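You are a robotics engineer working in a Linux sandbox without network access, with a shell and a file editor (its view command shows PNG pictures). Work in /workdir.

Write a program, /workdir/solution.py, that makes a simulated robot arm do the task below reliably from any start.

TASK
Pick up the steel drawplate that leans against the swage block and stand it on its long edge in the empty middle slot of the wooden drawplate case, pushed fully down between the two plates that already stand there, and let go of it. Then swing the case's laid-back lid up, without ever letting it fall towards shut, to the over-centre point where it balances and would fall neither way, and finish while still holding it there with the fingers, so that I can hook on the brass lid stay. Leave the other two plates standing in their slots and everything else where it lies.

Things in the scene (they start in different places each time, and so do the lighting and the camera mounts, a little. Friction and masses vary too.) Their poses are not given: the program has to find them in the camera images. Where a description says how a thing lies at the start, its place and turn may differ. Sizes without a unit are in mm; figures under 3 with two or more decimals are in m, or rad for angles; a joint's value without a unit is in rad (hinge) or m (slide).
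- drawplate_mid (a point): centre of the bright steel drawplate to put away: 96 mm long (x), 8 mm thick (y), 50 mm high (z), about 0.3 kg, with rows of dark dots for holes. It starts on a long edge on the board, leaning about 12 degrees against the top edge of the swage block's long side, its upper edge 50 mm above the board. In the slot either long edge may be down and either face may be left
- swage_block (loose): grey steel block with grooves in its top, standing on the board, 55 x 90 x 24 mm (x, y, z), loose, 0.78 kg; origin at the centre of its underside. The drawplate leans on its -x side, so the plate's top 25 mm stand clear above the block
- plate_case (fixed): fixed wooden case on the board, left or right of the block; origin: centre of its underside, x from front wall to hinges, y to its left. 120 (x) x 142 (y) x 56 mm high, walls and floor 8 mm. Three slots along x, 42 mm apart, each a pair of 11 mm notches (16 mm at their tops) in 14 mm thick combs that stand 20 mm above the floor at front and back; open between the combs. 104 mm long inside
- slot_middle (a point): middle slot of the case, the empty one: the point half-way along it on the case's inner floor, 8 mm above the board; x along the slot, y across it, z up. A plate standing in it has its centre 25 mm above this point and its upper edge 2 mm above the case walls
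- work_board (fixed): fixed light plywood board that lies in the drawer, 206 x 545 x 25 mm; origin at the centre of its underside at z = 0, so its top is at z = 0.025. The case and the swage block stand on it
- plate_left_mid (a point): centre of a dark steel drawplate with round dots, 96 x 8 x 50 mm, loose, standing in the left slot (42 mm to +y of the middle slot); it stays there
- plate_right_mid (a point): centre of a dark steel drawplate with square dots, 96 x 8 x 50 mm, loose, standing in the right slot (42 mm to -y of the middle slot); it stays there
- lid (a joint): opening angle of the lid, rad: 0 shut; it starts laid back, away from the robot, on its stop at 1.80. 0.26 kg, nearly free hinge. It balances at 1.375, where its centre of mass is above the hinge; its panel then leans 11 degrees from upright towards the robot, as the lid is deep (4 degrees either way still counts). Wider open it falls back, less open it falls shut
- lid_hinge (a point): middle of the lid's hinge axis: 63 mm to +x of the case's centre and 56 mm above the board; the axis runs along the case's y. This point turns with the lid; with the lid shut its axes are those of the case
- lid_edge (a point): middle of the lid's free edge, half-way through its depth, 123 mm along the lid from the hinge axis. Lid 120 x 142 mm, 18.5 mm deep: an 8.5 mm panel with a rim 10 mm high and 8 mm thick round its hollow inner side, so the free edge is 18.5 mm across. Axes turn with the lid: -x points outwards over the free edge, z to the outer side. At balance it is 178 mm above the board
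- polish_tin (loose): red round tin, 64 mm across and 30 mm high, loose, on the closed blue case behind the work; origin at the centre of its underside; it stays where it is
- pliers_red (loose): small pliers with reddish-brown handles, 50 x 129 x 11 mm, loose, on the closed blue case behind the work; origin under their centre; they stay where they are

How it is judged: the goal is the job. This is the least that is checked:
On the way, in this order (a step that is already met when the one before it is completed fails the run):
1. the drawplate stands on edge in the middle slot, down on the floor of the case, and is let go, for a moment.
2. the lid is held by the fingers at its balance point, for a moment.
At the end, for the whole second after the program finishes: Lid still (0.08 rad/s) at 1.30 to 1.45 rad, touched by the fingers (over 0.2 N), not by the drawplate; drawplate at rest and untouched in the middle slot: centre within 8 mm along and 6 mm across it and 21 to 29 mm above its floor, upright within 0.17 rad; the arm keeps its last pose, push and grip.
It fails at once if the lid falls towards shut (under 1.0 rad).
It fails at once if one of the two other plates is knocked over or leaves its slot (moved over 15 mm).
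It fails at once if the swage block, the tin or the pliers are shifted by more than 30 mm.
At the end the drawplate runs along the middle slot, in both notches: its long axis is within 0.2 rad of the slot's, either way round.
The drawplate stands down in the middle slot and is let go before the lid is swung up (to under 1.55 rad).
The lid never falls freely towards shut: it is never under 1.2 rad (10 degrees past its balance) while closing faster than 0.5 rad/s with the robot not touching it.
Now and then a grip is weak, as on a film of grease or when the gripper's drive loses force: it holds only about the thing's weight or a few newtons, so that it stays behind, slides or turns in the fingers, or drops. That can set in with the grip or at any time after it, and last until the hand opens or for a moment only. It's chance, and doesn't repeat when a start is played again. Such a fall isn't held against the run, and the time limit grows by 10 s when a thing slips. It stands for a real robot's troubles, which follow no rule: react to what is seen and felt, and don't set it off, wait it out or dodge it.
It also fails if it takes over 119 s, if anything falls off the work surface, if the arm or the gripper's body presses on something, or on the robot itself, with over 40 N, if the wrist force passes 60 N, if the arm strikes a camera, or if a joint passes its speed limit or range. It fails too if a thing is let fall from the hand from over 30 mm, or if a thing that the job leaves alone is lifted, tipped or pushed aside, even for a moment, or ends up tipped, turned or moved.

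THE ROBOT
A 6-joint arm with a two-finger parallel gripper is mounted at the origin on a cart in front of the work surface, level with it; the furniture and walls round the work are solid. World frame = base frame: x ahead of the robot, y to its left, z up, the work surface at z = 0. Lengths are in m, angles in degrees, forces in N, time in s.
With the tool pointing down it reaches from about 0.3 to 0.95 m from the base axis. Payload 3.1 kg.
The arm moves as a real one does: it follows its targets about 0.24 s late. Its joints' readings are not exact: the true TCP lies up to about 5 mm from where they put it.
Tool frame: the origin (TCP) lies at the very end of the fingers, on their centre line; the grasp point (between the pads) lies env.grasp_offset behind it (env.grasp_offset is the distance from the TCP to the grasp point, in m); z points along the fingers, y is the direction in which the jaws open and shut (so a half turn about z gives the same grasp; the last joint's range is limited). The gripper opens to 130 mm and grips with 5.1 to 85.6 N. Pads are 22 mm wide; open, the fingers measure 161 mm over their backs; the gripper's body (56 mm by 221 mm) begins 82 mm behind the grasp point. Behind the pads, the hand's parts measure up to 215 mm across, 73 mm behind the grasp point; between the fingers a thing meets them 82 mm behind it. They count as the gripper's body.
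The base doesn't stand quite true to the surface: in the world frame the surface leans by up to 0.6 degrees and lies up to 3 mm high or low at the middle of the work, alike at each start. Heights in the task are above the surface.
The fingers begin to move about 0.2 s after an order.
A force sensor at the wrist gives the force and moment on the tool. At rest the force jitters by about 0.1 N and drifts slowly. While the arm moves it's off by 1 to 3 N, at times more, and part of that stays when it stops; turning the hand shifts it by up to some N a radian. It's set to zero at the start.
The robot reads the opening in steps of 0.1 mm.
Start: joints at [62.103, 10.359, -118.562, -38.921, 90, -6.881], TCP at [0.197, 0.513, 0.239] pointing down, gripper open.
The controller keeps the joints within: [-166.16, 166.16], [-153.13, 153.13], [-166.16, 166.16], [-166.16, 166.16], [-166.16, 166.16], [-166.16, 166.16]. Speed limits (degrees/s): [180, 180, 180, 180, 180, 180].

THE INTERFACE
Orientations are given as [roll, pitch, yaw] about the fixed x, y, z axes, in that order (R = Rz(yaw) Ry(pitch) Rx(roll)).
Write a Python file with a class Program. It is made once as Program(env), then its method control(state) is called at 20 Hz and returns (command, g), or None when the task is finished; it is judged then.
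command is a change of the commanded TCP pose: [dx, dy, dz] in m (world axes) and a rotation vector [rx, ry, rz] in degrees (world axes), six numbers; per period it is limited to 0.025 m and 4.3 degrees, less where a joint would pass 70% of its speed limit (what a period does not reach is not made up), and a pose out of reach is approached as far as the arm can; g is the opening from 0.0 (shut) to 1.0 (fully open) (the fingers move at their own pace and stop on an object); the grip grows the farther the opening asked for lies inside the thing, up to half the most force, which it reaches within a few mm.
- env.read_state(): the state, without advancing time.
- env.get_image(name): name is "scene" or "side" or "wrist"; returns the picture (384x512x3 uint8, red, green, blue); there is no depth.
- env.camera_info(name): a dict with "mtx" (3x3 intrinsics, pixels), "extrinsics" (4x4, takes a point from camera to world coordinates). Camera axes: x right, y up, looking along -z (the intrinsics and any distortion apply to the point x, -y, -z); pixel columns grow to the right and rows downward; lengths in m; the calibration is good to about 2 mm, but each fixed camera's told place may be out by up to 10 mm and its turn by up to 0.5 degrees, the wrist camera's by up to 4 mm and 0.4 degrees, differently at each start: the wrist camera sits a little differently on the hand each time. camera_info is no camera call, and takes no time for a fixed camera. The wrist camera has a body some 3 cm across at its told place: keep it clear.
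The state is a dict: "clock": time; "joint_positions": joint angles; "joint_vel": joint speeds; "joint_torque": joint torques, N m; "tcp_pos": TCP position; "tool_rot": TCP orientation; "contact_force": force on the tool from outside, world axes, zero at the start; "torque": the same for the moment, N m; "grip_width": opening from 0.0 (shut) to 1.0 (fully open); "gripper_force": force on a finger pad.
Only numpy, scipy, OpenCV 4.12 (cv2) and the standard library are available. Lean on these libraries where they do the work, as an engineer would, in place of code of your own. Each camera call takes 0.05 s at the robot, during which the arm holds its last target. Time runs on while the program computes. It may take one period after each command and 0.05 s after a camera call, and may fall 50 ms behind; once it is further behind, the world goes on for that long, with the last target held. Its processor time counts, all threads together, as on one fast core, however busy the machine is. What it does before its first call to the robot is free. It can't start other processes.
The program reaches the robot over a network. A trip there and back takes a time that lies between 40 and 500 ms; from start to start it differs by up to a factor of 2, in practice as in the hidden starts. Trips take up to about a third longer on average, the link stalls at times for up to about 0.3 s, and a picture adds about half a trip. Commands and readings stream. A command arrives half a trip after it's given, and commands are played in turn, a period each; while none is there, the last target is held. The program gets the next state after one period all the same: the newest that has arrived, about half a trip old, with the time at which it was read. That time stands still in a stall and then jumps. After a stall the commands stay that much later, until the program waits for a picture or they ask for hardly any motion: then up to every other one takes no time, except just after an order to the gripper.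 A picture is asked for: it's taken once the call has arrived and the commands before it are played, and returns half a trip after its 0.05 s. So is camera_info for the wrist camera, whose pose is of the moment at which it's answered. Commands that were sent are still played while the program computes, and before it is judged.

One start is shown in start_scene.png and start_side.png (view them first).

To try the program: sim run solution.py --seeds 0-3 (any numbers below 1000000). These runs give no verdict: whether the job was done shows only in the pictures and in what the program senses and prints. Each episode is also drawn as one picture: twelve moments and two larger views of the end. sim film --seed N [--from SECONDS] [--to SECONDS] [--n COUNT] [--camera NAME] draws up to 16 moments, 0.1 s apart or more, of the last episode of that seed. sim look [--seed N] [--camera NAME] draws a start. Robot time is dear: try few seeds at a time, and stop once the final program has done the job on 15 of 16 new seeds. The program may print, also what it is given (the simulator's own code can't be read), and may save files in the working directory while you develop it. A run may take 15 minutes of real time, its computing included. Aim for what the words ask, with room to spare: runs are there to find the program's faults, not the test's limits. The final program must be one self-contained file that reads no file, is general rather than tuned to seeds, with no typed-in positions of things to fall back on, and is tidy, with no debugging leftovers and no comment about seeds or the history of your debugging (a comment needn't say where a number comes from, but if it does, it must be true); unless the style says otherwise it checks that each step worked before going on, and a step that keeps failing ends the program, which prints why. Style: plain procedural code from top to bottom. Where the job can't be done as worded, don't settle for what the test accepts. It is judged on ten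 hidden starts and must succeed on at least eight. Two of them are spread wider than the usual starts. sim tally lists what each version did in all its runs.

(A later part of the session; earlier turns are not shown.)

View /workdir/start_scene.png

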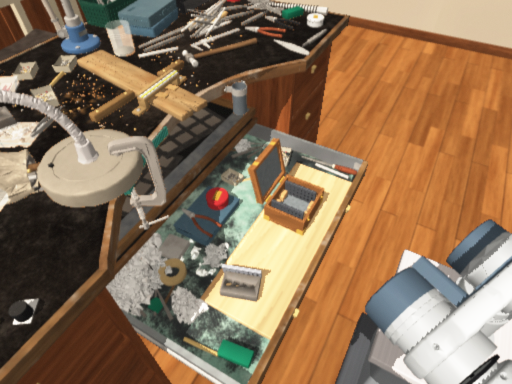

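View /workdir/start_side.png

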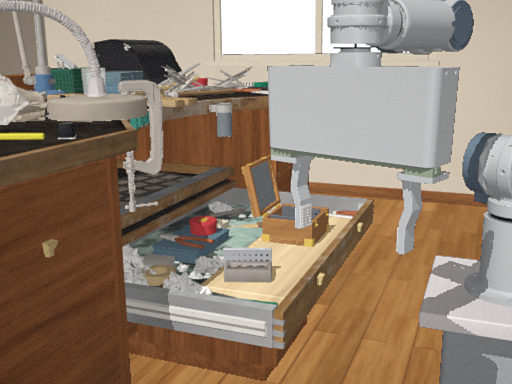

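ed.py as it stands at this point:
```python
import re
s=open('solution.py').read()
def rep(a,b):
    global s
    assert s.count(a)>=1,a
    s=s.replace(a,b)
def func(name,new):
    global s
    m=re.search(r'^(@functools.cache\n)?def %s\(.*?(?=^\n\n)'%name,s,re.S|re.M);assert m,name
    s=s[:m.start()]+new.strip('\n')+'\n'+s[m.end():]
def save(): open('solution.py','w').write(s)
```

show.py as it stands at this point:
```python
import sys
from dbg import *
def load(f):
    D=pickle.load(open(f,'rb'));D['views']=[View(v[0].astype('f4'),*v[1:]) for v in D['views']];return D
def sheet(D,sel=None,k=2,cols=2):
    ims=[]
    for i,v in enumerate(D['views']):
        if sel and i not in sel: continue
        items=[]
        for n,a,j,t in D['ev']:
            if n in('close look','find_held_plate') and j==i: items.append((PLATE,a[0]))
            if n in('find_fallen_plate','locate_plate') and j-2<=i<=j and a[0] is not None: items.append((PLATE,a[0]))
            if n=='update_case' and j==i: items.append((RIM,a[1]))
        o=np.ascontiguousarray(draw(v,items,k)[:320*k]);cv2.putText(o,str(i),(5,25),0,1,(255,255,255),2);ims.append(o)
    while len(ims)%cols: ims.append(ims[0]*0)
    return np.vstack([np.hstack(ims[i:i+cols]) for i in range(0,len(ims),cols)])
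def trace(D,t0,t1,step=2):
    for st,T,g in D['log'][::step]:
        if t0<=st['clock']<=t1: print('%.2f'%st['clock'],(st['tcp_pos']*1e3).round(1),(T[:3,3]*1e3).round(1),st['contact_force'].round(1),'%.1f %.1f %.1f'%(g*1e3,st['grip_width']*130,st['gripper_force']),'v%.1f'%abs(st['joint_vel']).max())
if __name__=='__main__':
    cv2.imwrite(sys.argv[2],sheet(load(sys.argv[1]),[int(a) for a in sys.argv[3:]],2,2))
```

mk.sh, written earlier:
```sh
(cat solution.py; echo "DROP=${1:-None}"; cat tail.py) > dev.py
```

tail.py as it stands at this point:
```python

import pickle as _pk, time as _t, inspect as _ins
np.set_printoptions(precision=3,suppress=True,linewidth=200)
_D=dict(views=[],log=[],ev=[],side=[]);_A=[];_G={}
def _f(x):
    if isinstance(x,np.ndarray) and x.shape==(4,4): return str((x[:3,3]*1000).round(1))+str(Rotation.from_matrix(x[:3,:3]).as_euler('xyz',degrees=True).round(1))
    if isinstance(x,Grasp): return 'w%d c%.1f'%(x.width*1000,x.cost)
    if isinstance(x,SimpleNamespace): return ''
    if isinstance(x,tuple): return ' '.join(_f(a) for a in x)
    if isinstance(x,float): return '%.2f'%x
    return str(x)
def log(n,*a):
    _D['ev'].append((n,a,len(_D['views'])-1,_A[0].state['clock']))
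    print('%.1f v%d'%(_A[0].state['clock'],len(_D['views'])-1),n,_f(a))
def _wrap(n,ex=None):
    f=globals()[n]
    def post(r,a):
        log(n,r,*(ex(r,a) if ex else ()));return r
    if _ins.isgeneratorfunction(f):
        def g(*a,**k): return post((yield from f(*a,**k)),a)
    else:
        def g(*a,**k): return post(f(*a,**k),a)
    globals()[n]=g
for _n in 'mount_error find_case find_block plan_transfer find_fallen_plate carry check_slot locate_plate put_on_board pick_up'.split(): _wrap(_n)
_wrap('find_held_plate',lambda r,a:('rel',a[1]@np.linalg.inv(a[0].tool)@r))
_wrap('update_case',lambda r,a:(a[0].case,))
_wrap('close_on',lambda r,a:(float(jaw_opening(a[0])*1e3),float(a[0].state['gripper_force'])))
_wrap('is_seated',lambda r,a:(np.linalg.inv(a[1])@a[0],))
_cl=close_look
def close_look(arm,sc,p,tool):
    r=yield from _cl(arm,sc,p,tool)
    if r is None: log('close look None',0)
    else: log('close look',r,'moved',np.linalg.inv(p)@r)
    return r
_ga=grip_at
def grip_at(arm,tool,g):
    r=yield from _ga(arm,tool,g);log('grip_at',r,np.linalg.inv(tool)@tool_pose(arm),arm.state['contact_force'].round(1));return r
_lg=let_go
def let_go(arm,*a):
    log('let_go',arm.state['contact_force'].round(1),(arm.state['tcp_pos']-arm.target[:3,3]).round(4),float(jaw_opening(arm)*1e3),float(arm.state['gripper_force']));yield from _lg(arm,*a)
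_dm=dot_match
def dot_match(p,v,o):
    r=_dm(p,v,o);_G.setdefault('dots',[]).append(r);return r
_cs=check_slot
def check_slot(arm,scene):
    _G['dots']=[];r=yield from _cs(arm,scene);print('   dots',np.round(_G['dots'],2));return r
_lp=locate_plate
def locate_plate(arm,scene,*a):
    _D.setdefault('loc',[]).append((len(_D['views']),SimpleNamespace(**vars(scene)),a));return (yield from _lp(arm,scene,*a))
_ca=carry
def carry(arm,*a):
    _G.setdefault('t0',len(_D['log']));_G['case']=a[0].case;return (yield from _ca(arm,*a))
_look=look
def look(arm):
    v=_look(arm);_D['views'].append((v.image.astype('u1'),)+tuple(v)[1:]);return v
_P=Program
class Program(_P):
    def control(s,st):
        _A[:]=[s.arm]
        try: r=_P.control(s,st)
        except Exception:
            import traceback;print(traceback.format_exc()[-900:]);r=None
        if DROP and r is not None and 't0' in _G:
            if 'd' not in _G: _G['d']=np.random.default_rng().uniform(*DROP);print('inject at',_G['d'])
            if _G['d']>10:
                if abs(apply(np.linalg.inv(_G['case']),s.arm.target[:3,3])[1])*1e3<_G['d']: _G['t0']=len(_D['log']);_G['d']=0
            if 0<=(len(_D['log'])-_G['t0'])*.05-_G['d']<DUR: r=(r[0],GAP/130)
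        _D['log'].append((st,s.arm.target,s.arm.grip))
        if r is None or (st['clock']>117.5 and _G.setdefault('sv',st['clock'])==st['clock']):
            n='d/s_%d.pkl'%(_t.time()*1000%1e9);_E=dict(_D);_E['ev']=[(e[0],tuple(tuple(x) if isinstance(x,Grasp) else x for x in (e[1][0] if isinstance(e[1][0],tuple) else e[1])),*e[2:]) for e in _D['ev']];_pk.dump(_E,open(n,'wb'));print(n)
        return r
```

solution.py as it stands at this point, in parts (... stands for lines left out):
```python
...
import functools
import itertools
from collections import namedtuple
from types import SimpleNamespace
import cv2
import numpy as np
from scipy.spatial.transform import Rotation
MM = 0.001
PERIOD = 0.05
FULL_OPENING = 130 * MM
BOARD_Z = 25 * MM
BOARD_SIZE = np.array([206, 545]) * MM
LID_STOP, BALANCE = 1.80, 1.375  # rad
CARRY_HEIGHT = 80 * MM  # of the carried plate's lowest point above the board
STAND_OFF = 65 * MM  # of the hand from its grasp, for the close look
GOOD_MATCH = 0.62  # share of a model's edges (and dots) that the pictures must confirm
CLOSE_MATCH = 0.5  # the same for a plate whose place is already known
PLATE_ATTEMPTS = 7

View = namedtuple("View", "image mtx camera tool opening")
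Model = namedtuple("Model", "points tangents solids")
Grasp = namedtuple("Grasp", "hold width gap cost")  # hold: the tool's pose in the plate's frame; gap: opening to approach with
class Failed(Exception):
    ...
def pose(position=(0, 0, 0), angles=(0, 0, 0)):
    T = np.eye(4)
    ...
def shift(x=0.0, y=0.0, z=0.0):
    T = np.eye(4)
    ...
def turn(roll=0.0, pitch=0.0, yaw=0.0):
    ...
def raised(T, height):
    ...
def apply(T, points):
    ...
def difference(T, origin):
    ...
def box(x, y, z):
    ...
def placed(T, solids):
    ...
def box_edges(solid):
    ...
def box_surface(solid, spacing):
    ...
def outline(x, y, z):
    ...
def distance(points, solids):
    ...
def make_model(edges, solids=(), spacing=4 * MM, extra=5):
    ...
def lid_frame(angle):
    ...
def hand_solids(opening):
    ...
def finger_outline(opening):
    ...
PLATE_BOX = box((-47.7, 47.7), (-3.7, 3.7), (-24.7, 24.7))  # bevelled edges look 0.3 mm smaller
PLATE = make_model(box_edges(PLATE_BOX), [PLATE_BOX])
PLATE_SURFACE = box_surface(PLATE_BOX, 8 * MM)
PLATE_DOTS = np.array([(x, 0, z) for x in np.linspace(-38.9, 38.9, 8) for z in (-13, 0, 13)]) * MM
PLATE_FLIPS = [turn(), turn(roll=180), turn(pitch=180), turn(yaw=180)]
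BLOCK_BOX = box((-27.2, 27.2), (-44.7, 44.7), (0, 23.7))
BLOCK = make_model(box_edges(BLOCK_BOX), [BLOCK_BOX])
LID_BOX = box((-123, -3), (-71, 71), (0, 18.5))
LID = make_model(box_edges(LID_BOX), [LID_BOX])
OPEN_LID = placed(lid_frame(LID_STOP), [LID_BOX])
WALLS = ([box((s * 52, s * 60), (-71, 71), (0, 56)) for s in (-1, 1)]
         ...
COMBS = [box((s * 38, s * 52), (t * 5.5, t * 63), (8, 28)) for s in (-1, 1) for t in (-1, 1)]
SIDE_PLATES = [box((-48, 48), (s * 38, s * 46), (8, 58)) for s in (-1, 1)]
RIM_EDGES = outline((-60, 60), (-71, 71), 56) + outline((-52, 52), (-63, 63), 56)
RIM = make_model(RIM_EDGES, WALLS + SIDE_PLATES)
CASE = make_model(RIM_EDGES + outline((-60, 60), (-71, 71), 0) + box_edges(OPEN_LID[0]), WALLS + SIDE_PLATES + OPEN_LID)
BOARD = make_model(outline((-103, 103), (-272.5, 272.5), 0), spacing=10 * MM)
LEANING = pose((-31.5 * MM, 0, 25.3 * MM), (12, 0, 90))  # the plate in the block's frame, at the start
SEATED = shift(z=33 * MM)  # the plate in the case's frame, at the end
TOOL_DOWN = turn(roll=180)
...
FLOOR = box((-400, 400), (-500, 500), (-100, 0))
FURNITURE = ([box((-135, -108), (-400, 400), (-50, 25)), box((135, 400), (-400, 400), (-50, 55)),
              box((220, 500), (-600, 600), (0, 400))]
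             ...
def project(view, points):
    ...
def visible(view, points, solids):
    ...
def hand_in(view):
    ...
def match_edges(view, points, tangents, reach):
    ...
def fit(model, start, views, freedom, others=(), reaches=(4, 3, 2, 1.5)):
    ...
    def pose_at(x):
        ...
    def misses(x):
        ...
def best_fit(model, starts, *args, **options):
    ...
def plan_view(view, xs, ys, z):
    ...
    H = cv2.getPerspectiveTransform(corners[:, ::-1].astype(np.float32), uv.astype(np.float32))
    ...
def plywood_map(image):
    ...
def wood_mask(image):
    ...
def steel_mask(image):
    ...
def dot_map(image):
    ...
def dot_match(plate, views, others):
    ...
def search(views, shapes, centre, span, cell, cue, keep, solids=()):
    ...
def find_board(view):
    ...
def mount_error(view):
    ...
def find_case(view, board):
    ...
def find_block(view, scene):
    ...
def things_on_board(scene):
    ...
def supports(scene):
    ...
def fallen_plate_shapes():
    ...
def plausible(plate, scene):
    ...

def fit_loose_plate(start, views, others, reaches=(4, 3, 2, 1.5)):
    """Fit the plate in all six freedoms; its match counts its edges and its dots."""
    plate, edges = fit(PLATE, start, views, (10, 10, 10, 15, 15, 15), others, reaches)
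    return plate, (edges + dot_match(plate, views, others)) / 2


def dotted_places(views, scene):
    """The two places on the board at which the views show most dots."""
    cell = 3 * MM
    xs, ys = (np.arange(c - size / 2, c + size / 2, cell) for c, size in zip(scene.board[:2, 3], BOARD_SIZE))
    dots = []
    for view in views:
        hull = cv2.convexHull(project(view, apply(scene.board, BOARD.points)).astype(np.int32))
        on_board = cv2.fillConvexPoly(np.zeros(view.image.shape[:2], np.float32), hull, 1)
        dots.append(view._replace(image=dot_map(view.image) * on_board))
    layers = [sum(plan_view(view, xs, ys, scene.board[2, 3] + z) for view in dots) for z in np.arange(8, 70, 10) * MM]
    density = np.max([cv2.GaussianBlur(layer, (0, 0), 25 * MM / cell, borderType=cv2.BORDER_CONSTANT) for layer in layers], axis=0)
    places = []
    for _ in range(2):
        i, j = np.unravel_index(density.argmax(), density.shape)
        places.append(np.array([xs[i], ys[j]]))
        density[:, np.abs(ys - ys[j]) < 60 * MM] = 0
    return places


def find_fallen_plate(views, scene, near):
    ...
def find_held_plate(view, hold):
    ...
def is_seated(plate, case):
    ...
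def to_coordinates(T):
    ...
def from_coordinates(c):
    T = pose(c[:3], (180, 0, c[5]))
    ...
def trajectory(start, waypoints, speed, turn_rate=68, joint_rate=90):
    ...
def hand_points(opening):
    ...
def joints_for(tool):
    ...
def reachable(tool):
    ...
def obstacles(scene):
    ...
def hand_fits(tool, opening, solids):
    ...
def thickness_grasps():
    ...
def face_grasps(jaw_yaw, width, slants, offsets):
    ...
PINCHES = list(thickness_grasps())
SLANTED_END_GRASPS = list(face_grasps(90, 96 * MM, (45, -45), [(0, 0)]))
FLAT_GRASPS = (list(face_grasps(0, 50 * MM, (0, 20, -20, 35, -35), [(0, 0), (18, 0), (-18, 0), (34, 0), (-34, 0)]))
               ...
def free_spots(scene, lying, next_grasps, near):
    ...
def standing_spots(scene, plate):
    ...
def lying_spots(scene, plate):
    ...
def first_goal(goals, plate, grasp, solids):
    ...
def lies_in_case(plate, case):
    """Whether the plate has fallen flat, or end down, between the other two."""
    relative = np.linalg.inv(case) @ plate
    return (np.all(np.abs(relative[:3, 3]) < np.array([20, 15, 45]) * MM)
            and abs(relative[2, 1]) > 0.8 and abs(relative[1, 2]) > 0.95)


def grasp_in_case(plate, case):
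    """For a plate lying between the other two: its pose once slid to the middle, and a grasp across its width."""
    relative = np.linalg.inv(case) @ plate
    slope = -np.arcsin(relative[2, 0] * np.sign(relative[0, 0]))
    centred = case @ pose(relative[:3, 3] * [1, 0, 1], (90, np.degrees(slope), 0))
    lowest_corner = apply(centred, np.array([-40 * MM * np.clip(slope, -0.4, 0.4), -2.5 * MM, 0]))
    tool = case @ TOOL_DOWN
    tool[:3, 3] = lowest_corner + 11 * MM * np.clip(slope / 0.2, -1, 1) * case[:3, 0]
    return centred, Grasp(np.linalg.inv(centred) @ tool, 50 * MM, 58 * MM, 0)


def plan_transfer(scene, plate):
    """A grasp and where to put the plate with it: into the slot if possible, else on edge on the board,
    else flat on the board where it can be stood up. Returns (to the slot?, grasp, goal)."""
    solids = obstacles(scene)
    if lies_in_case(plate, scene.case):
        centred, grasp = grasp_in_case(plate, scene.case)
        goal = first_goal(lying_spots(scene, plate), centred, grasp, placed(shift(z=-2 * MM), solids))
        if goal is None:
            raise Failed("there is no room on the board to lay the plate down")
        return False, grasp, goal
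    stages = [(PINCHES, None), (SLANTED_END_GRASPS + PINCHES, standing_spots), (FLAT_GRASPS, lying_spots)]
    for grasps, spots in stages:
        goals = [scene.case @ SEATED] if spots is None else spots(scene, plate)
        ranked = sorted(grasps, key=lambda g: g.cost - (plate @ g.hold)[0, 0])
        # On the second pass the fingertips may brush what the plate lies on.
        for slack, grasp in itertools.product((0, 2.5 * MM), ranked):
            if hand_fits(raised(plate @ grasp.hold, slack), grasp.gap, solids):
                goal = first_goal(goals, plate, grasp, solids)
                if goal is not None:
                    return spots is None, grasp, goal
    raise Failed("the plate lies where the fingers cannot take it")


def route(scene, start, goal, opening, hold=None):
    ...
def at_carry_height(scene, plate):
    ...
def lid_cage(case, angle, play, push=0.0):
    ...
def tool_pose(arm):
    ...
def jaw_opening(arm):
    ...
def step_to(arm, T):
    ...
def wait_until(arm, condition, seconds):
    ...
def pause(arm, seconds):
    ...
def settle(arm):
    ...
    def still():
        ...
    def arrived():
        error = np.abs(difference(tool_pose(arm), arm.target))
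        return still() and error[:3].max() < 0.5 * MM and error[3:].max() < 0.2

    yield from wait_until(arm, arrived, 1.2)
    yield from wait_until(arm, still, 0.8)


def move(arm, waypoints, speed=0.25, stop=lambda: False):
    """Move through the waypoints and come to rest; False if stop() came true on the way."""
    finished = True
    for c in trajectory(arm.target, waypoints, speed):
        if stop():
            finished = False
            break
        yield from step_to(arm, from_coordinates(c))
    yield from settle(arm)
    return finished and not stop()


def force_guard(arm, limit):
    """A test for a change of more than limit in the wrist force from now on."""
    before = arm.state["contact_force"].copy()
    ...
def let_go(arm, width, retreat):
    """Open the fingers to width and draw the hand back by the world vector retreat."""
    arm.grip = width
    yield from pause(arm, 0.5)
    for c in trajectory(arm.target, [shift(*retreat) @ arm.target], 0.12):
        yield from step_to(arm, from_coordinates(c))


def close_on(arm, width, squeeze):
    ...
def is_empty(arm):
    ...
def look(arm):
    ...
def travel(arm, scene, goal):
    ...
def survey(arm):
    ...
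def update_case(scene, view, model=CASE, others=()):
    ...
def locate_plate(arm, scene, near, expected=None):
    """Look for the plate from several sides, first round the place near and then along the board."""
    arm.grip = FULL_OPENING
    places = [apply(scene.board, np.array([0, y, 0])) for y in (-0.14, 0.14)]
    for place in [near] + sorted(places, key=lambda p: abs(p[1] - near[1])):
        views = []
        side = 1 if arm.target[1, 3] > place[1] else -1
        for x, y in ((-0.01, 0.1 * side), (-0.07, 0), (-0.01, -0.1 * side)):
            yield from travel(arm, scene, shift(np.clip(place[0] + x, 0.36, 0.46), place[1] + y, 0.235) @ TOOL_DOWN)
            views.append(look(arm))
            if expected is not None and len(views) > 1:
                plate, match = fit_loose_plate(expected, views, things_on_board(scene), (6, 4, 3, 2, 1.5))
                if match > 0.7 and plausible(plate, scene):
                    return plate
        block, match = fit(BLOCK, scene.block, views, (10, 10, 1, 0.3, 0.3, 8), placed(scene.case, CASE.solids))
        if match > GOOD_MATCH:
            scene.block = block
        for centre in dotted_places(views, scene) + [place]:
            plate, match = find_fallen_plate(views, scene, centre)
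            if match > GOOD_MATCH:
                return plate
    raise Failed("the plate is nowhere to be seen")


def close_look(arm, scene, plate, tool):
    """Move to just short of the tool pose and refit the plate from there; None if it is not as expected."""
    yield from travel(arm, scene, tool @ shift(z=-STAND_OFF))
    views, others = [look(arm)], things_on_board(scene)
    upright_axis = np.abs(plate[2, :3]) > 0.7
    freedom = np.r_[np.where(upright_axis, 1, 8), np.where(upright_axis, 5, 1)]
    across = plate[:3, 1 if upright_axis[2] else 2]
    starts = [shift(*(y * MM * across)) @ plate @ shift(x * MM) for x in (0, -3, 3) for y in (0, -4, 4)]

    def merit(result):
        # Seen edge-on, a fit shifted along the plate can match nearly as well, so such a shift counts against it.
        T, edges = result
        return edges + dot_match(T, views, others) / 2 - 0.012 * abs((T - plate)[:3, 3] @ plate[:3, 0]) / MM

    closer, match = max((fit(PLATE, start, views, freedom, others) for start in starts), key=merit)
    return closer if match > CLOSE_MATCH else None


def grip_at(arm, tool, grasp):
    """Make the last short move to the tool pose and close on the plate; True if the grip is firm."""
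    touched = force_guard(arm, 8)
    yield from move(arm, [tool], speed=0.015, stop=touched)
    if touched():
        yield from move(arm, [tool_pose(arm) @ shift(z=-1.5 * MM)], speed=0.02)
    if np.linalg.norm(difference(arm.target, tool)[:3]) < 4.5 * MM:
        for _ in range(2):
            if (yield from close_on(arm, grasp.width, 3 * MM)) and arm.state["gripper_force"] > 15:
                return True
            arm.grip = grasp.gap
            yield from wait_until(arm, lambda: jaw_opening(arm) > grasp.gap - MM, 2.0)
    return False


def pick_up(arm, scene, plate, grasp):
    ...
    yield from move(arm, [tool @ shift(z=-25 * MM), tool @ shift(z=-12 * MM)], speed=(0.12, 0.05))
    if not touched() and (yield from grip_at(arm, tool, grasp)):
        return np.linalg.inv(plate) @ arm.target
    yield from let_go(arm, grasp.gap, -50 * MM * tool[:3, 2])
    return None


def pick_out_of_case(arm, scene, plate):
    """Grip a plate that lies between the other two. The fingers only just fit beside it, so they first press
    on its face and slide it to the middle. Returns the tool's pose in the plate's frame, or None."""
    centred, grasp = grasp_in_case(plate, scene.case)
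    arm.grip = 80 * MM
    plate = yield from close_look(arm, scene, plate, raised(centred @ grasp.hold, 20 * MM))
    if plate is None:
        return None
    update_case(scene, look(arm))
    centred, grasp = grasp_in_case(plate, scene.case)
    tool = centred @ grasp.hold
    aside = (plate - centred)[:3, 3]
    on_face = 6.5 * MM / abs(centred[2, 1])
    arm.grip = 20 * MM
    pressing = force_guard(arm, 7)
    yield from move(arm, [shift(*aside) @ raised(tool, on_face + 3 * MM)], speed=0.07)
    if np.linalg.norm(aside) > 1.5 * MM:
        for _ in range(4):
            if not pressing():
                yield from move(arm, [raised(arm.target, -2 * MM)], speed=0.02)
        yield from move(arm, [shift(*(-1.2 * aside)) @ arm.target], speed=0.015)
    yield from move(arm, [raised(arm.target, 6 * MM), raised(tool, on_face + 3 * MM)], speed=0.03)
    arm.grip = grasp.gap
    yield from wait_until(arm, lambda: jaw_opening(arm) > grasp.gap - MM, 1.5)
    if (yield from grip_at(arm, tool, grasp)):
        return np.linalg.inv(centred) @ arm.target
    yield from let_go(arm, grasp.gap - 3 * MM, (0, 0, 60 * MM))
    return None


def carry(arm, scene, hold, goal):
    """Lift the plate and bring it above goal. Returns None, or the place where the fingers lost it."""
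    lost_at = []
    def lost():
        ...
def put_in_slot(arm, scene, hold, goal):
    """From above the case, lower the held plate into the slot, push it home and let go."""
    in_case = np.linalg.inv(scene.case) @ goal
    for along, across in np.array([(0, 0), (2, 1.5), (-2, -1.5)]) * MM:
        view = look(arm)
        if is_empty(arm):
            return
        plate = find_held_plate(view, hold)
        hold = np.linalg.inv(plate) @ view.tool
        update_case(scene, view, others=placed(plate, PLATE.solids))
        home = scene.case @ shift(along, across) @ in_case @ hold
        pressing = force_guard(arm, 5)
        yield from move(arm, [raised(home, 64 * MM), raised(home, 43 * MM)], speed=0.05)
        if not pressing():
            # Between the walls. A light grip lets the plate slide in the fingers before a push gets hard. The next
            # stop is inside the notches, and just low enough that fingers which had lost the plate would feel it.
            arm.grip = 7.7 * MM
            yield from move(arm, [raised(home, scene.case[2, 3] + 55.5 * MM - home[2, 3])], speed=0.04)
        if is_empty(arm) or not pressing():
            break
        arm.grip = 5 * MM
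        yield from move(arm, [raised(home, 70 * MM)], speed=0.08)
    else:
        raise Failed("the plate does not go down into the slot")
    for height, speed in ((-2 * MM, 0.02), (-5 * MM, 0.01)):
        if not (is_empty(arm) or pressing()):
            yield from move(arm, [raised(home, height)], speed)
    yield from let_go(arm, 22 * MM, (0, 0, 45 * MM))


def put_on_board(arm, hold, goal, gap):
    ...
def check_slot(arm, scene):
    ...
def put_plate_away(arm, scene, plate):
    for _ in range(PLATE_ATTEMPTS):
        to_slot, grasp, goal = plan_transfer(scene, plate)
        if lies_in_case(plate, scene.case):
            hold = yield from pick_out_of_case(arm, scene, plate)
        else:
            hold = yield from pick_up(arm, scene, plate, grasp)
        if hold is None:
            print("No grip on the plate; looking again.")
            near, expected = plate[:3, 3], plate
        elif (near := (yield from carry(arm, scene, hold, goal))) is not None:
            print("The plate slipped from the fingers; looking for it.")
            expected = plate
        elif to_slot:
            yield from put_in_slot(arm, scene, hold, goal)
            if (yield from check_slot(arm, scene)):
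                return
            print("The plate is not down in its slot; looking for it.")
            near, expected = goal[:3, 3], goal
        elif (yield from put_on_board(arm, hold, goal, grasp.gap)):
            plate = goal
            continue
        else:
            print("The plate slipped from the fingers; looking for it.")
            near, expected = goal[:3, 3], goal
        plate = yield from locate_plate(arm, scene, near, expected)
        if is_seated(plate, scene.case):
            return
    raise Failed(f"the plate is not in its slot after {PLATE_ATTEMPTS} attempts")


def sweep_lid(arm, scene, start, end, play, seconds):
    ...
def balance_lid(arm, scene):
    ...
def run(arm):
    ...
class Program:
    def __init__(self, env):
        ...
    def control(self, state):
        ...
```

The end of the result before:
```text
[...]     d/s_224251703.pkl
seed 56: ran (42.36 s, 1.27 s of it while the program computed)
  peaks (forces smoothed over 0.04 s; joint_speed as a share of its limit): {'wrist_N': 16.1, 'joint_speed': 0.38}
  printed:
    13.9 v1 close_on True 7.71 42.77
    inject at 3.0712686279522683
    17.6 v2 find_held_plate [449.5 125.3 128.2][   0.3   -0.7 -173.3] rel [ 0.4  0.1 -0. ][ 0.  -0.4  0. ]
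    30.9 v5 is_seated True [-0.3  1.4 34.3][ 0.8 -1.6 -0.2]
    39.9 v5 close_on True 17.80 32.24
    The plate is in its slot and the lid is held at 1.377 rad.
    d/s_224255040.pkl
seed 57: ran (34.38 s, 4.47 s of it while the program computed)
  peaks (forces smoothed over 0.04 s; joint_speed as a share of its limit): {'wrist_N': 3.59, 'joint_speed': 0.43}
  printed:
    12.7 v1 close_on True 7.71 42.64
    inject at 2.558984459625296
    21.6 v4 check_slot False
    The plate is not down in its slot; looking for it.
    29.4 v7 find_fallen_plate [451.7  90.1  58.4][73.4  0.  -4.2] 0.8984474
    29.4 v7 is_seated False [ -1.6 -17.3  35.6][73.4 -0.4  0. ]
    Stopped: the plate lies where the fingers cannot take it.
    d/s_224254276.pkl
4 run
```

```bash
cd /workdir; python3 - <<'E'
from ed import *
rep('def dotted_places(views, scene):\n    """The two places on the board at which the views show most dots."""','def most_dotted_place(views, scene):\n    """Where on the board the views show most dots."""')
rep('''    places = []
    for _ in range(2):
        i, j = np.unravel_index(density.argmax(), density.shape)
        places.append(np.array([xs[i], ys[j]]))
        density[:, np.abs(ys - ys[j]) < 60 * MM] = 0
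    return places
''','''    i, j = np.unravel_index(density.argmax(), density.shape)
    return np.array([xs[i], ys[j]])
''')
rep("        for centre in dotted_places(views, scene) + [place]:","""        towards_block = [0, 80 * MM * np.sign(scene.block[1, 3] - place[1]), 0]
        for centre in (most_dotted_place(views, scene), place, place + towards_block):""")
rep("key=lambda p: abs(p[1] - near[1])):","key=lambda p: abs(p[1] - scene.block[1, 3])):")
rep("np.array([20, 15, 45])","np.array([20, 22, 45])")
rep("pose(relative[:3, 3] * [1, 0, 1], (90,","pose((relative[0, 3], 0, min(relative[2, 3], 32.5 * MM)), (90,")
rep('''    aside = (plate - centred)[:3, 3]
    on_face = 6.5 * MM / abs(centred[2, 1])
    arm.grip = 20 * MM
''','''    aside = apply(np.linalg.inv(scene.case), plate[:3, 3])[1] * scene.case[:3, 1]
    on_face = 6.5 * MM / abs(centred[2, 1])
    above_face = on_face + (plate - centred)[2, 3] + 14 * MM * abs(plate[2, 2]) + 2 * MM
    arm.grip = 8 * MM
''')
rep("[shift(*aside) @ raised(tool, on_face + 3 * MM)], speed=0.07)","[shift(*aside) @ raised(tool, above_face)], speed=0.07)")
rep("        for _ in range(4):\n            if not pressing():\n                yield from move(arm, [raised(arm.target, -2 * MM)], speed=0.02)","        for _ in range(6):\n            if not pressing():\n                yield from move(arm, [raised(arm.target, -2.5 * MM)], speed=0.02)")
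rep("shift(*(-1.2 * aside))","shift(*(-aside * (1 + MM / np.linalg.norm(aside))))")
rep("    if np.linalg.norm(aside) > 1.5 * MM:","    if np.linalg.norm(aside) > 2 * MM:")
rep("    arm.grip = 80 * MM\n    plate = yield from close_look","    arm.grip = 64 * MM\n    plate = yield from close_look")
save()
E
OMP_NUM_THREADS=1 python3 - <<'E'
from show import *
D=load('d/s_223767363.pkl');i,sc,a=D['loc'][0];p,q=find_fallen_plate(D['views'][i:i+3],sc,a[0]+[0,-.08,0]);print(s6(p),q)
E
F='drawn\|pick_up\|carry None\|check_slot True\|update_case True\|mount_error\|v0 \|locate_plate\|dots\|close look \[\|grip_at True'
sh mk.sh "(0.3,2.2)" 0.05 8.4; sim run dev.py --seeds 60-63 | grep -v "$F"; sh mk.sh "(15,60)"; sim run dev.py --seeds 44,45,57,64 | grep -v "$F"
```

```text
[472.5 -47.6  47.1][ 0.41  0.07 15.67] 0.51481164
seed 60: stopped at 19.27 s: the force at the wrist passed 60 N (19.27 s, 0.97 s of it while the program computed)
  peaks (forces smoothed over 0.04 s; joint_speed as a share of its limit): {'wrist_N': 60.17, 'joint_speed': 0.34}
  printed:
    12.4 v1 close_on True 7.71 42.80
    inject at 0.6373214806520217
    15.7 v2 find_held_plate [ 451.3 -154.8  124.4][   0.    -9.4 -165.6] rel [ 4.1 -0.3 -5.6][-0.1 -9.   0. ]
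seed 61: stopped at 19.38 s: the force at the wrist passed 60 N (19.38 s, 1.01 s of it while the program computed)
  peaks (forces smoothed over 0.04 s; joint_speed as a share of its limit): {'wrist_N': 60.18, 'joint_speed': 0.35}
  printed:
    12.4 v1 close_on True 7.71 42.80
    inject at 1.9364375033882097
    15.8 v2 find_held_plate [ 461.  -156.4  124.8][   0.   -14.9 -173.6] rel [ 5.8 -0.1 -5.1][  0.  -14.4   0. ]
seed 62: ran (38.6 s, 1.16 s of it while the program computed)
  peaks (forces smoothed over 0.04 s; joint_speed as a share of its limit): {'wrist_N': 20.39, 'joint_speed': 0.39}
  printed:
    12.3 v1 close_on True 7.71 42.80
    inject at 1.28957264226129
    15.5 v2 find_held_plate [ 459.5 -211.7  130.1][  0.1  -1.  174.1] rel [-0.9  0.3 -0.3][-0.  -0.6 -0.1]
    21.3 v2 let_go [-1.   4.  20.3] [ 0.005 -0.001  0.004] 7.95 9.32
    27.9 v4 is_seated True [ 0.8  0.1 32.6][ 1.  -0.5 -0.1]
    36.4 v4 close_on True 17.80 32.63
    The plate is in its slot and the lid is held at 1.377 rad.
    d/s_224341519.pkl
seed 63: ran (38.21 s, 1.25 s of it while the program computed)
  peaks (forces smoothed over 0.04 s; joint_speed as a share of its limit): {'wrist_N': 19.29, 'joint_speed': 0.39}
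  printed:
    12.3 v1 close_on True 7.71 42.65
    inject at 1.5359151849339363
    15.7 v2 find_held_plate [ 469.4 -120.   128.8][   0.2   -0.4 -179.5] rel [-0.5  0.1 -0.1][-0.1 -0.3 -0. ]
    21.4 v2 let_go [-2.4 -0.2 19.3] [ 0.004 -0.     0.004] 7.95 9.38
    27.7 v4 is_seated True [ 1.5  0.2 32.5][ 1.1  0.1 -0.2]
    36.1 v4 close_on True 17.80 32.10
    The plate is in its slot and the lid is held at 1.378 rad.
    d/s_224338757.pkl
4 run
seed 44: ran (27.28 s, 3.9 s of it while the program computed)
  peaks (forces smoothed over 0.04 s; joint_speed as a share of its limit): {'wrist_N': 3.58, 'joint_speed': 0.3}
  printed:
    12.8 v1 close_on True 7.71 42.79
    inject at 29.41339412767508
    16.0 v1 carry [0.419 0.108 0.138]
    The plate slipped from the fingers; looking for it.
    22.7 v4 find_fallen_plate [411.9 103.6  55.3][90.  25.9 13.9] 0.88822764
    22.7 v4 is_seated False [-7.6 -2.7 31.7][90.1 25.2  0.3]
    Stopped: there is no room on the board to lay the plate down.
    d/s_224386198.pkl
seed 45: stopped at 119.01 s: out of time (119.01 s, 4.98 s of it while the program computed)
  peaks (forces smoothed over 0.04 s; joint_speed as a share of its limit): {'wrist_N': 35.66, 'joint_speed': 0.46}
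  printed:
    12.2 v1 close_on True 7.71 42.71
    inject at 33.005767554601285
    14.8 v1 carry [0.445 0.061 0.136]
    The plate slipped from the fingers; looking for it.
    21.4 v4 find_fallen_plate [438.7  78.5  58.4][106.6   0.9   9.1] 0.9230546
    21.4 v4 is_seated False [-2.9 17.5 36.1][106.8   0.5  -0.2]
    21.4 v4 plan_transfer False w50 c0.0 [425.5 189.5  26.4][90.   0.   0.2]
    39.3 v6 grip_at False [ 4.5 -1.  -6.6][ 0.1  1.1 -0.2] [-1.7 -2.9  7.9]
    39.3 v6 let_go [-1.7 -2.9  7.9] [ 0.    -0.001 -0.   ] 58.02 3.97
    No grip on the plate; looking again.
    47.3 v9 is_seated False [ 1.8 15.3 38. ][104.1   1.   -0. ]
    47.3 v9 plan_transfer False w50 c0.0 [425.5 189.5  26.4][90.   0.   0.2]
    65.7 v11 close_on True 49.24 42.80
    70.5 v11 let_go [-1.6 -2.4  5.6] [ 0.001 -0.001  0.   ] 49.24 42.80
    71.7 v11 put_on_board True
    71.7 v11 plan_transfer False w96 c2.2 [425.5 189.5  47.4][-180.    -0.  -179.8]
    79.4 v12 close_on True 94.33 42.80
    87.7 v12 let_go [-5.7  2.3 19.4] [ 0.002 -0.     0.003] 94.33 42.87
    88.9 v12 put_on_board True
    88.9 v12 plan_transfer True w8 c0.0 [444.1  61.4  56.6][-179.7   -0.5 -170.8]
    96.3 v13 close_on True 7.71 42.80
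    99.1 v14 find_held_plate [444.2  61.4 127.5][-179.6   -0.8 -170.8] rel [-0.1 -0.1 -0. ][ 0.1  0.3 -0. ]
    104.8 v14 let_go [-3.3 -1.9  8.9] [ 0.001 -0.     0.001] 7.95 9.70
    111.6 v16 is_seated True [ 1.2  0.3 32.4][ 0.9 -0.5 -0.3]
    d/s_224518683.pkl
seed 57: stopped at 38.29 s: the force at the wrist passed 60 N (38.29 s, 3.88 s of it while the program computed)
  peaks (forces smoothed over 0.04 s; joint_speed as a share of its limit): {'wrist_N': 60.01, 'joint_speed': 0.27}
  printed:
    12.6 v1 close_on True 7.71 42.64
    inject at 30.476288138470174
    15.7 v1 carry [0.454 0.108 0.139]
    The plate slipped from the fingers; looking for it.
    22.5 v4 find_fallen_plate [451.6 126.2  57.7][ 74.8  -0.3 175.6] 0.91966224
    22.5 v4 is_seated False [-4.3 17.8 33.3][  74.6    0.1 -180. ]
    22.5 v4 plan_transfer False w50 c0.0 [441.4 -26.2  28.5][90.   0.   0.3]
seed 64: ran (26.24 s, 3.91 s of it while the program computed)
  peaks (forces smoothed over 0.04 s; joint_speed as a share of its limit): {'wrist_N': 4.78, 'joint_speed': 0.26}
  printed:
    12.2 v1 close_on True 7.71 42.79
    inject at 38.78451199503789
    15.2 v1 carry [ 0.468 -0.19   0.138]
    The plate slipped from the fingers; looking for it.
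    21.7 v4 find_fallen_plate [ 461.  -200.9   58.2][ 88.7 -24.4 175.3] 0.8869631
    21.7 v4 is_seated False [ -6.1 -11.3  34.2][  88.9  -24.  -180. ]
    Stopped: there is no room on the board to lay the plate down.
    d/s_224387616.pkl
4 run
```

```bash
cd /workdir; python3 - <<'E'
from ed import *
func('grasp_in_case','''
def grasp_in_case(plate, case):
    """For a plate lying between the other two: the upright tool's pose across its width once it is slid to the
    middle, and the grasp. That is given for laying it down end first, so that the tool leans only half as much."""
    relative = np.linalg.inv(case) @ plate
    slope = -np.arcsin(relative[2, 0] * np.sign(relative[0, 0]))
    centred = case @ pose((relative[0, 3], 0, min(relative[2, 3], 32.5 * MM)), (90, np.degrees(slope), 0))
    uphill_corner = apply(centred, np.array([-40 * MM * np.clip(slope, -0.4, 0.4), -2.5 * MM, 0]))
    tool = case @ TOOL_DOWN
    tool[:3, 3] = uphill_corner + 11 * MM * np.clip(slope / 0.2, -1, 1) * case[:3, 0]
    end_first = shift(y=48 * MM * abs(np.sin(slope / 2))) @ turn(yaw=-np.degrees(slope / 2))
    return tool, Grasp(end_first @ np.linalg.inv(centred) @ tool, 50 * MM, 58 * MM, 0)
''')
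rep('''        centred, grasp = grasp_in_case(plate, scene.case)
        goal = first_goal(lying_spots(scene, plate), centred, grasp,''','''        tool, grasp = grasp_in_case(plate, scene.case)
        goal = first_goal(lying_spots(scene, plate), tool @ np.linalg.inv(grasp.hold), grasp,''')
func('pick_out_of_case','''
def pick_out_of_case(arm, scene, plate):
    """Grip a plate that lies between the other two. The fingers only just fit beside it, so they first press
    on its face and slide it to the middle. Returns the tool's pose in the plate's frame, or None."""
    arm.grip = 64 * MM
    plate = yield from close_look(arm, scene, plate, raised(grasp_in_case(plate, scene.case)[0], 20 * MM))
    if plate is None:
        return None
    tool, grasp = grasp_in_case(plate, scene.case)
    _, aside, height = apply(np.linalg.inv(scene.case), plate[:3, 3])
    clear = raised(tool, 10 * MM + max(height - 32.5 * MM, 0) + 10 * MM * abs(plate[2, 2]))
    arm.grip = 8 * MM
    if abs(aside) > 2 * MM:
        pressing = force_guard(arm, 7)
        yield from move(arm, [shift(*aside * scene.case[:3, 1]) @ clear], speed=0.07)
        for _ in range(6):
            if not pressing():
                yield from move(arm, [raised(arm.target, -2.5 * MM)], speed=0.02)
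        slid = shift(*-(aside + np.sign(aside) * MM) * scene.case[:3, 1]) @ arm.target
        yield from move(arm, [slid], speed=0.015)
    yield from move(arm, [clear], speed=0.07)
    arm.grip = grasp.gap
    yield from wait_until(arm, lambda: jaw_opening(arm) > grasp.gap - MM, 1.5)
    if (yield from grip_at(arm, tool, grasp, speed=0.005)):
        return grasp.hold @ np.linalg.inv(tool) @ arm.target
    yield from let_go(arm, grasp.gap - 3 * MM, (0, 0, 60 * MM))
    return None
''')
rep("def grip_at(arm, tool, grasp):","def grip_at(arm, tool, grasp, speed=0.015):")
rep("yield from move(arm, [tool], speed=0.015, stop=touched)","yield from move(arm, [tool], speed, stop=touched)")
rep('''    views, others = [look(arm)], things_on_board(scene)
''','''    views = [look(arm)]
    if lies_in_case(plate, scene.case):
        update_case(scene, views[0])
    others = things_on_board(scene)
''')
rep('''        pressing = force_guard(arm, 5)
        yield from move(arm, [raised(home, 64 * MM), raised(home, 43 * MM)], speed=0.05)
        if not pressing():
            # Between the walls. A light grip lets the plate slide in the fingers before a push gets hard. The next
            # stop is inside the notches, and just low enough that fingers which had lost the plate would feel it.
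            arm.grip = 7.7 * MM
''','''        pressing = force_guard(arm, 5)
        yield from glide(arm, [raised(home, 70 * MM)], speed=0.05)
        arm.grip = LIGHT_GRIP
        yield from move(arm, [raised(home, 43 * MM)], speed=0.05)
        if not pressing():
            # It is between the walls. The next stop is inside the notches, and only just so low that fingers
            # which had lost the plate would touch its top.
''')
rep("        arm.grip = 5 * MM\n        yield from move(arm, [raised(home, 70 * MM)]","        arm.grip = FIRM_GRIP\n        yield from move(arm, [raised(home, 72 * MM)]")
rep("GOOD_MATCH = 0.62","FIRM_GRIP, LIGHT_GRIP = 5 * MM, 7.7 * MM  # in the light grip the plate slides before a push gets hard\nGOOD_MATCH = 0.62")
rep('''def move(arm, waypoints, speed=0.25, stop=lambda: False):
    """Move through the waypoints and come to rest; False if stop() came true on the way."""
    finished = True
    for c in trajectory(arm.target, waypoints, speed):
        if stop():
            finished = False
            break
        yield from step_to(arm, from_coordinates(c))
    yield from settle(arm)
''','''def glide(arm, waypoints, speed, stop=lambda: False):
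    """Send the arm through the waypoints; False if stop() came true on the way."""
    for c in trajectory(arm.target, waypoints, speed):
        if stop():
            return False
        yield from step_to(arm, from_coordinates(c))
    return True


def move(arm, waypoints, speed=0.25, stop=lambda: False):
    """The same, and wait for it to come to rest."""
    finished = yield from glide(arm, waypoints, speed, stop)
    yield from settle(arm)
''')
rep('''    for c in trajectory(arm.target, [shift(*retreat) @ arm.target], 0.12):
        yield from step_to(arm, from_coordinates(c))
''','''    yield from glide(arm, [shift(*retreat) @ arm.target], 0.12)
''')
save()
t=open('tail.py').read()
t=t.replace("def grip_at(arm,tool,g):\n    r=yield from _ga(arm,tool,g)","def grip_at(arm,tool,g,**k):\n    r=yield from _ga(arm,tool,g,**k)")
open('tail.py','w').write(t)
open('tail2.py','w').write('''
_fh=find_held_plate
def find_held_plate(v,h):
    a=_A[0];ci=a.env.camera_info('side');im=a.env.get_image('side')
    _pk.dump((tuple(v),h,_G['case'],im,ci),open('d/h_%d.pkl'%(_t.time()*1000%1e9),'wb'));return _fh(v,h)
''')
E
OMP_NUM_THREADS=1 python3 - <<'E'
from show import *
for f in ['d/s_224386198.pkl','d/s_224387616.pkl']:
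    D=load(f);i,sc,a=D['loc'][0];P=[a for n,a,j,t in D['ev'] if n=='locate_plate'][0][0]
    n,g,goal=plan_transfer(sc,P);print(s6(goal),to_coordinates(goal@g.hold),joints_for(goal@g.hold).round())
E
F='drawn\|pick_up\|carry None\|check_slot True\|update_case True\|mount_error\|v0 \|locate_plate\|dots\|close look \[\|grip_at True\|close_on True'
sh mk.sh "(0.3,2.0)" 0.05 8.45; cat tail2.py >> dev.py; sim run dev.py --seeds 60,61,3,25 | grep -v "$F"
cat > t20.py <<'E'
from show import *
rows=[]
for f in sorted(glob.glob('d/h_*'))[-6:]:
    v,h,C,im,ci=pickle.load(open(f,'rb'));v=View(*v);s=View(im.astype('f4'),ci['mtx'],ci['extrinsics'],v.tool,v.opening)
    P=v.tool@np.linalg.inv(h)
    rows.append(np.hstack([draw(v,[(PLATE,P)],4,(P[:3,3]+[.02,0,0],60)),draw(s,[(CASE,C),(PLATE,P)],4,(P[:3,3]-[0,0,.02],60))]))
if len(rows)%2: rows.append(rows[0]*0)
cv2.imwrite('o.png',np.vstack([np.hstack(rows[i:i+2]) for i in range(0,len(rows),2)]))
E
python3 t20.py
```

View /workdir/o.png

```text
[439.3 -88.7  27.5][90.    0.    0.42] [  0.4339  -0.0887   0.0415   0.0928 -12.6105   0.422 ] [ -23.   47. -157. -126.   95.  -23.]
[465.4 -45.6  28.1][90.    0.   20.33] [  0.4603  -0.0475   0.0412   4.1744 -11.2689  20.3266] [ -18.   43. -153. -115.   97.  -38.]
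seed 60: stopped at 20.25 s: the force at the wrist passed 60 N (20.25 s, 0.99 s of it while the program computed)
  peaks (forces smoothed over 0.04 s; joint_speed as a share of its limit): {'wrist_N': 60.61, 'joint_speed': 0.34}
  printed:
    inject at 0.32716231695508147
    15.8 v2 find_held_plate [ 451.  -154.9  124.4][   0.    -9.3 -165.6] rel [ 4.3 -0.3 -5.6][-0.1 -9.   0. ]
seed 61: stopped at 20.21 s: the force at the wrist passed 60 N (20.21 s, 0.96 s of it while the program computed)
  peaks (forces smoothed over 0.04 s; joint_speed as a share of its limit): {'wrist_N': 60.21, 'joint_speed': 0.44}
  printed:
    inject at 1.2173255793127837
    15.8 v2 find_held_plate [ 459.4 -156.5  131.3][  -0.   -22.2 -173.6] rel [ 7.5 -0.1  1.4][ -0.  -21.7   0. ]
seed 3: ran (38.71 s, 1.19 s of it while the program computed)
  peaks (forces smoothed over 0.04 s; joint_speed as a share of its limit): {'wrist_N': 23.62, 'joint_speed': 0.36}
  printed:
    inject at 1.6937140895953735
    15.4 v2 find_held_plate [ 454.4 -119.2  129.4][  -0.2   -9.9 -177.3] rel [3.  0.3 0.2][-0.  -9.4 -0. ]
    22.9 v3 find_held_plate [ 457.8 -120.2  129.4][  -0.2   -0.6 -177.3] rel [-0.  0.  0.][0. 0. 0.]
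    30.2 v4 find_held_plate [ 460.1 -118.4  129.7][  -0.1   -0.5 -177.2] rel [-0.  0.  0.][0. 0. 0.]
    Stopped: the plate does not go down into the slot.
    d/s_224644414.pkl
seed 25: ran (43.55 s, 1.22 s of it while the program computed)
  peaks (forces smoothed over 0.04 s; joint_speed as a share of its limit): {'wrist_N': 20.53, 'joint_speed': 0.38}
  printed:
    inject at 0.4455022801623145
    17.2 v2 find_held_plate [426.   75.3 127.9][ -0.1  -0.4 176.4] rel [-0.3  0.1 -0.1][-0.1 -0.2 -0. ]
    24.6 v2 let_go [-5.6 -0.3 19.9] [0.003 0.    0.003] 7.95 9.63
    32.0 v4 is_seated True [ 1.8  2.2 32.8][ 1.8 -0.5 -0. ]
    The plate is in its slot and the lid is held at 1.379 rad.
    d/s_224647082.pkl
4 run
```

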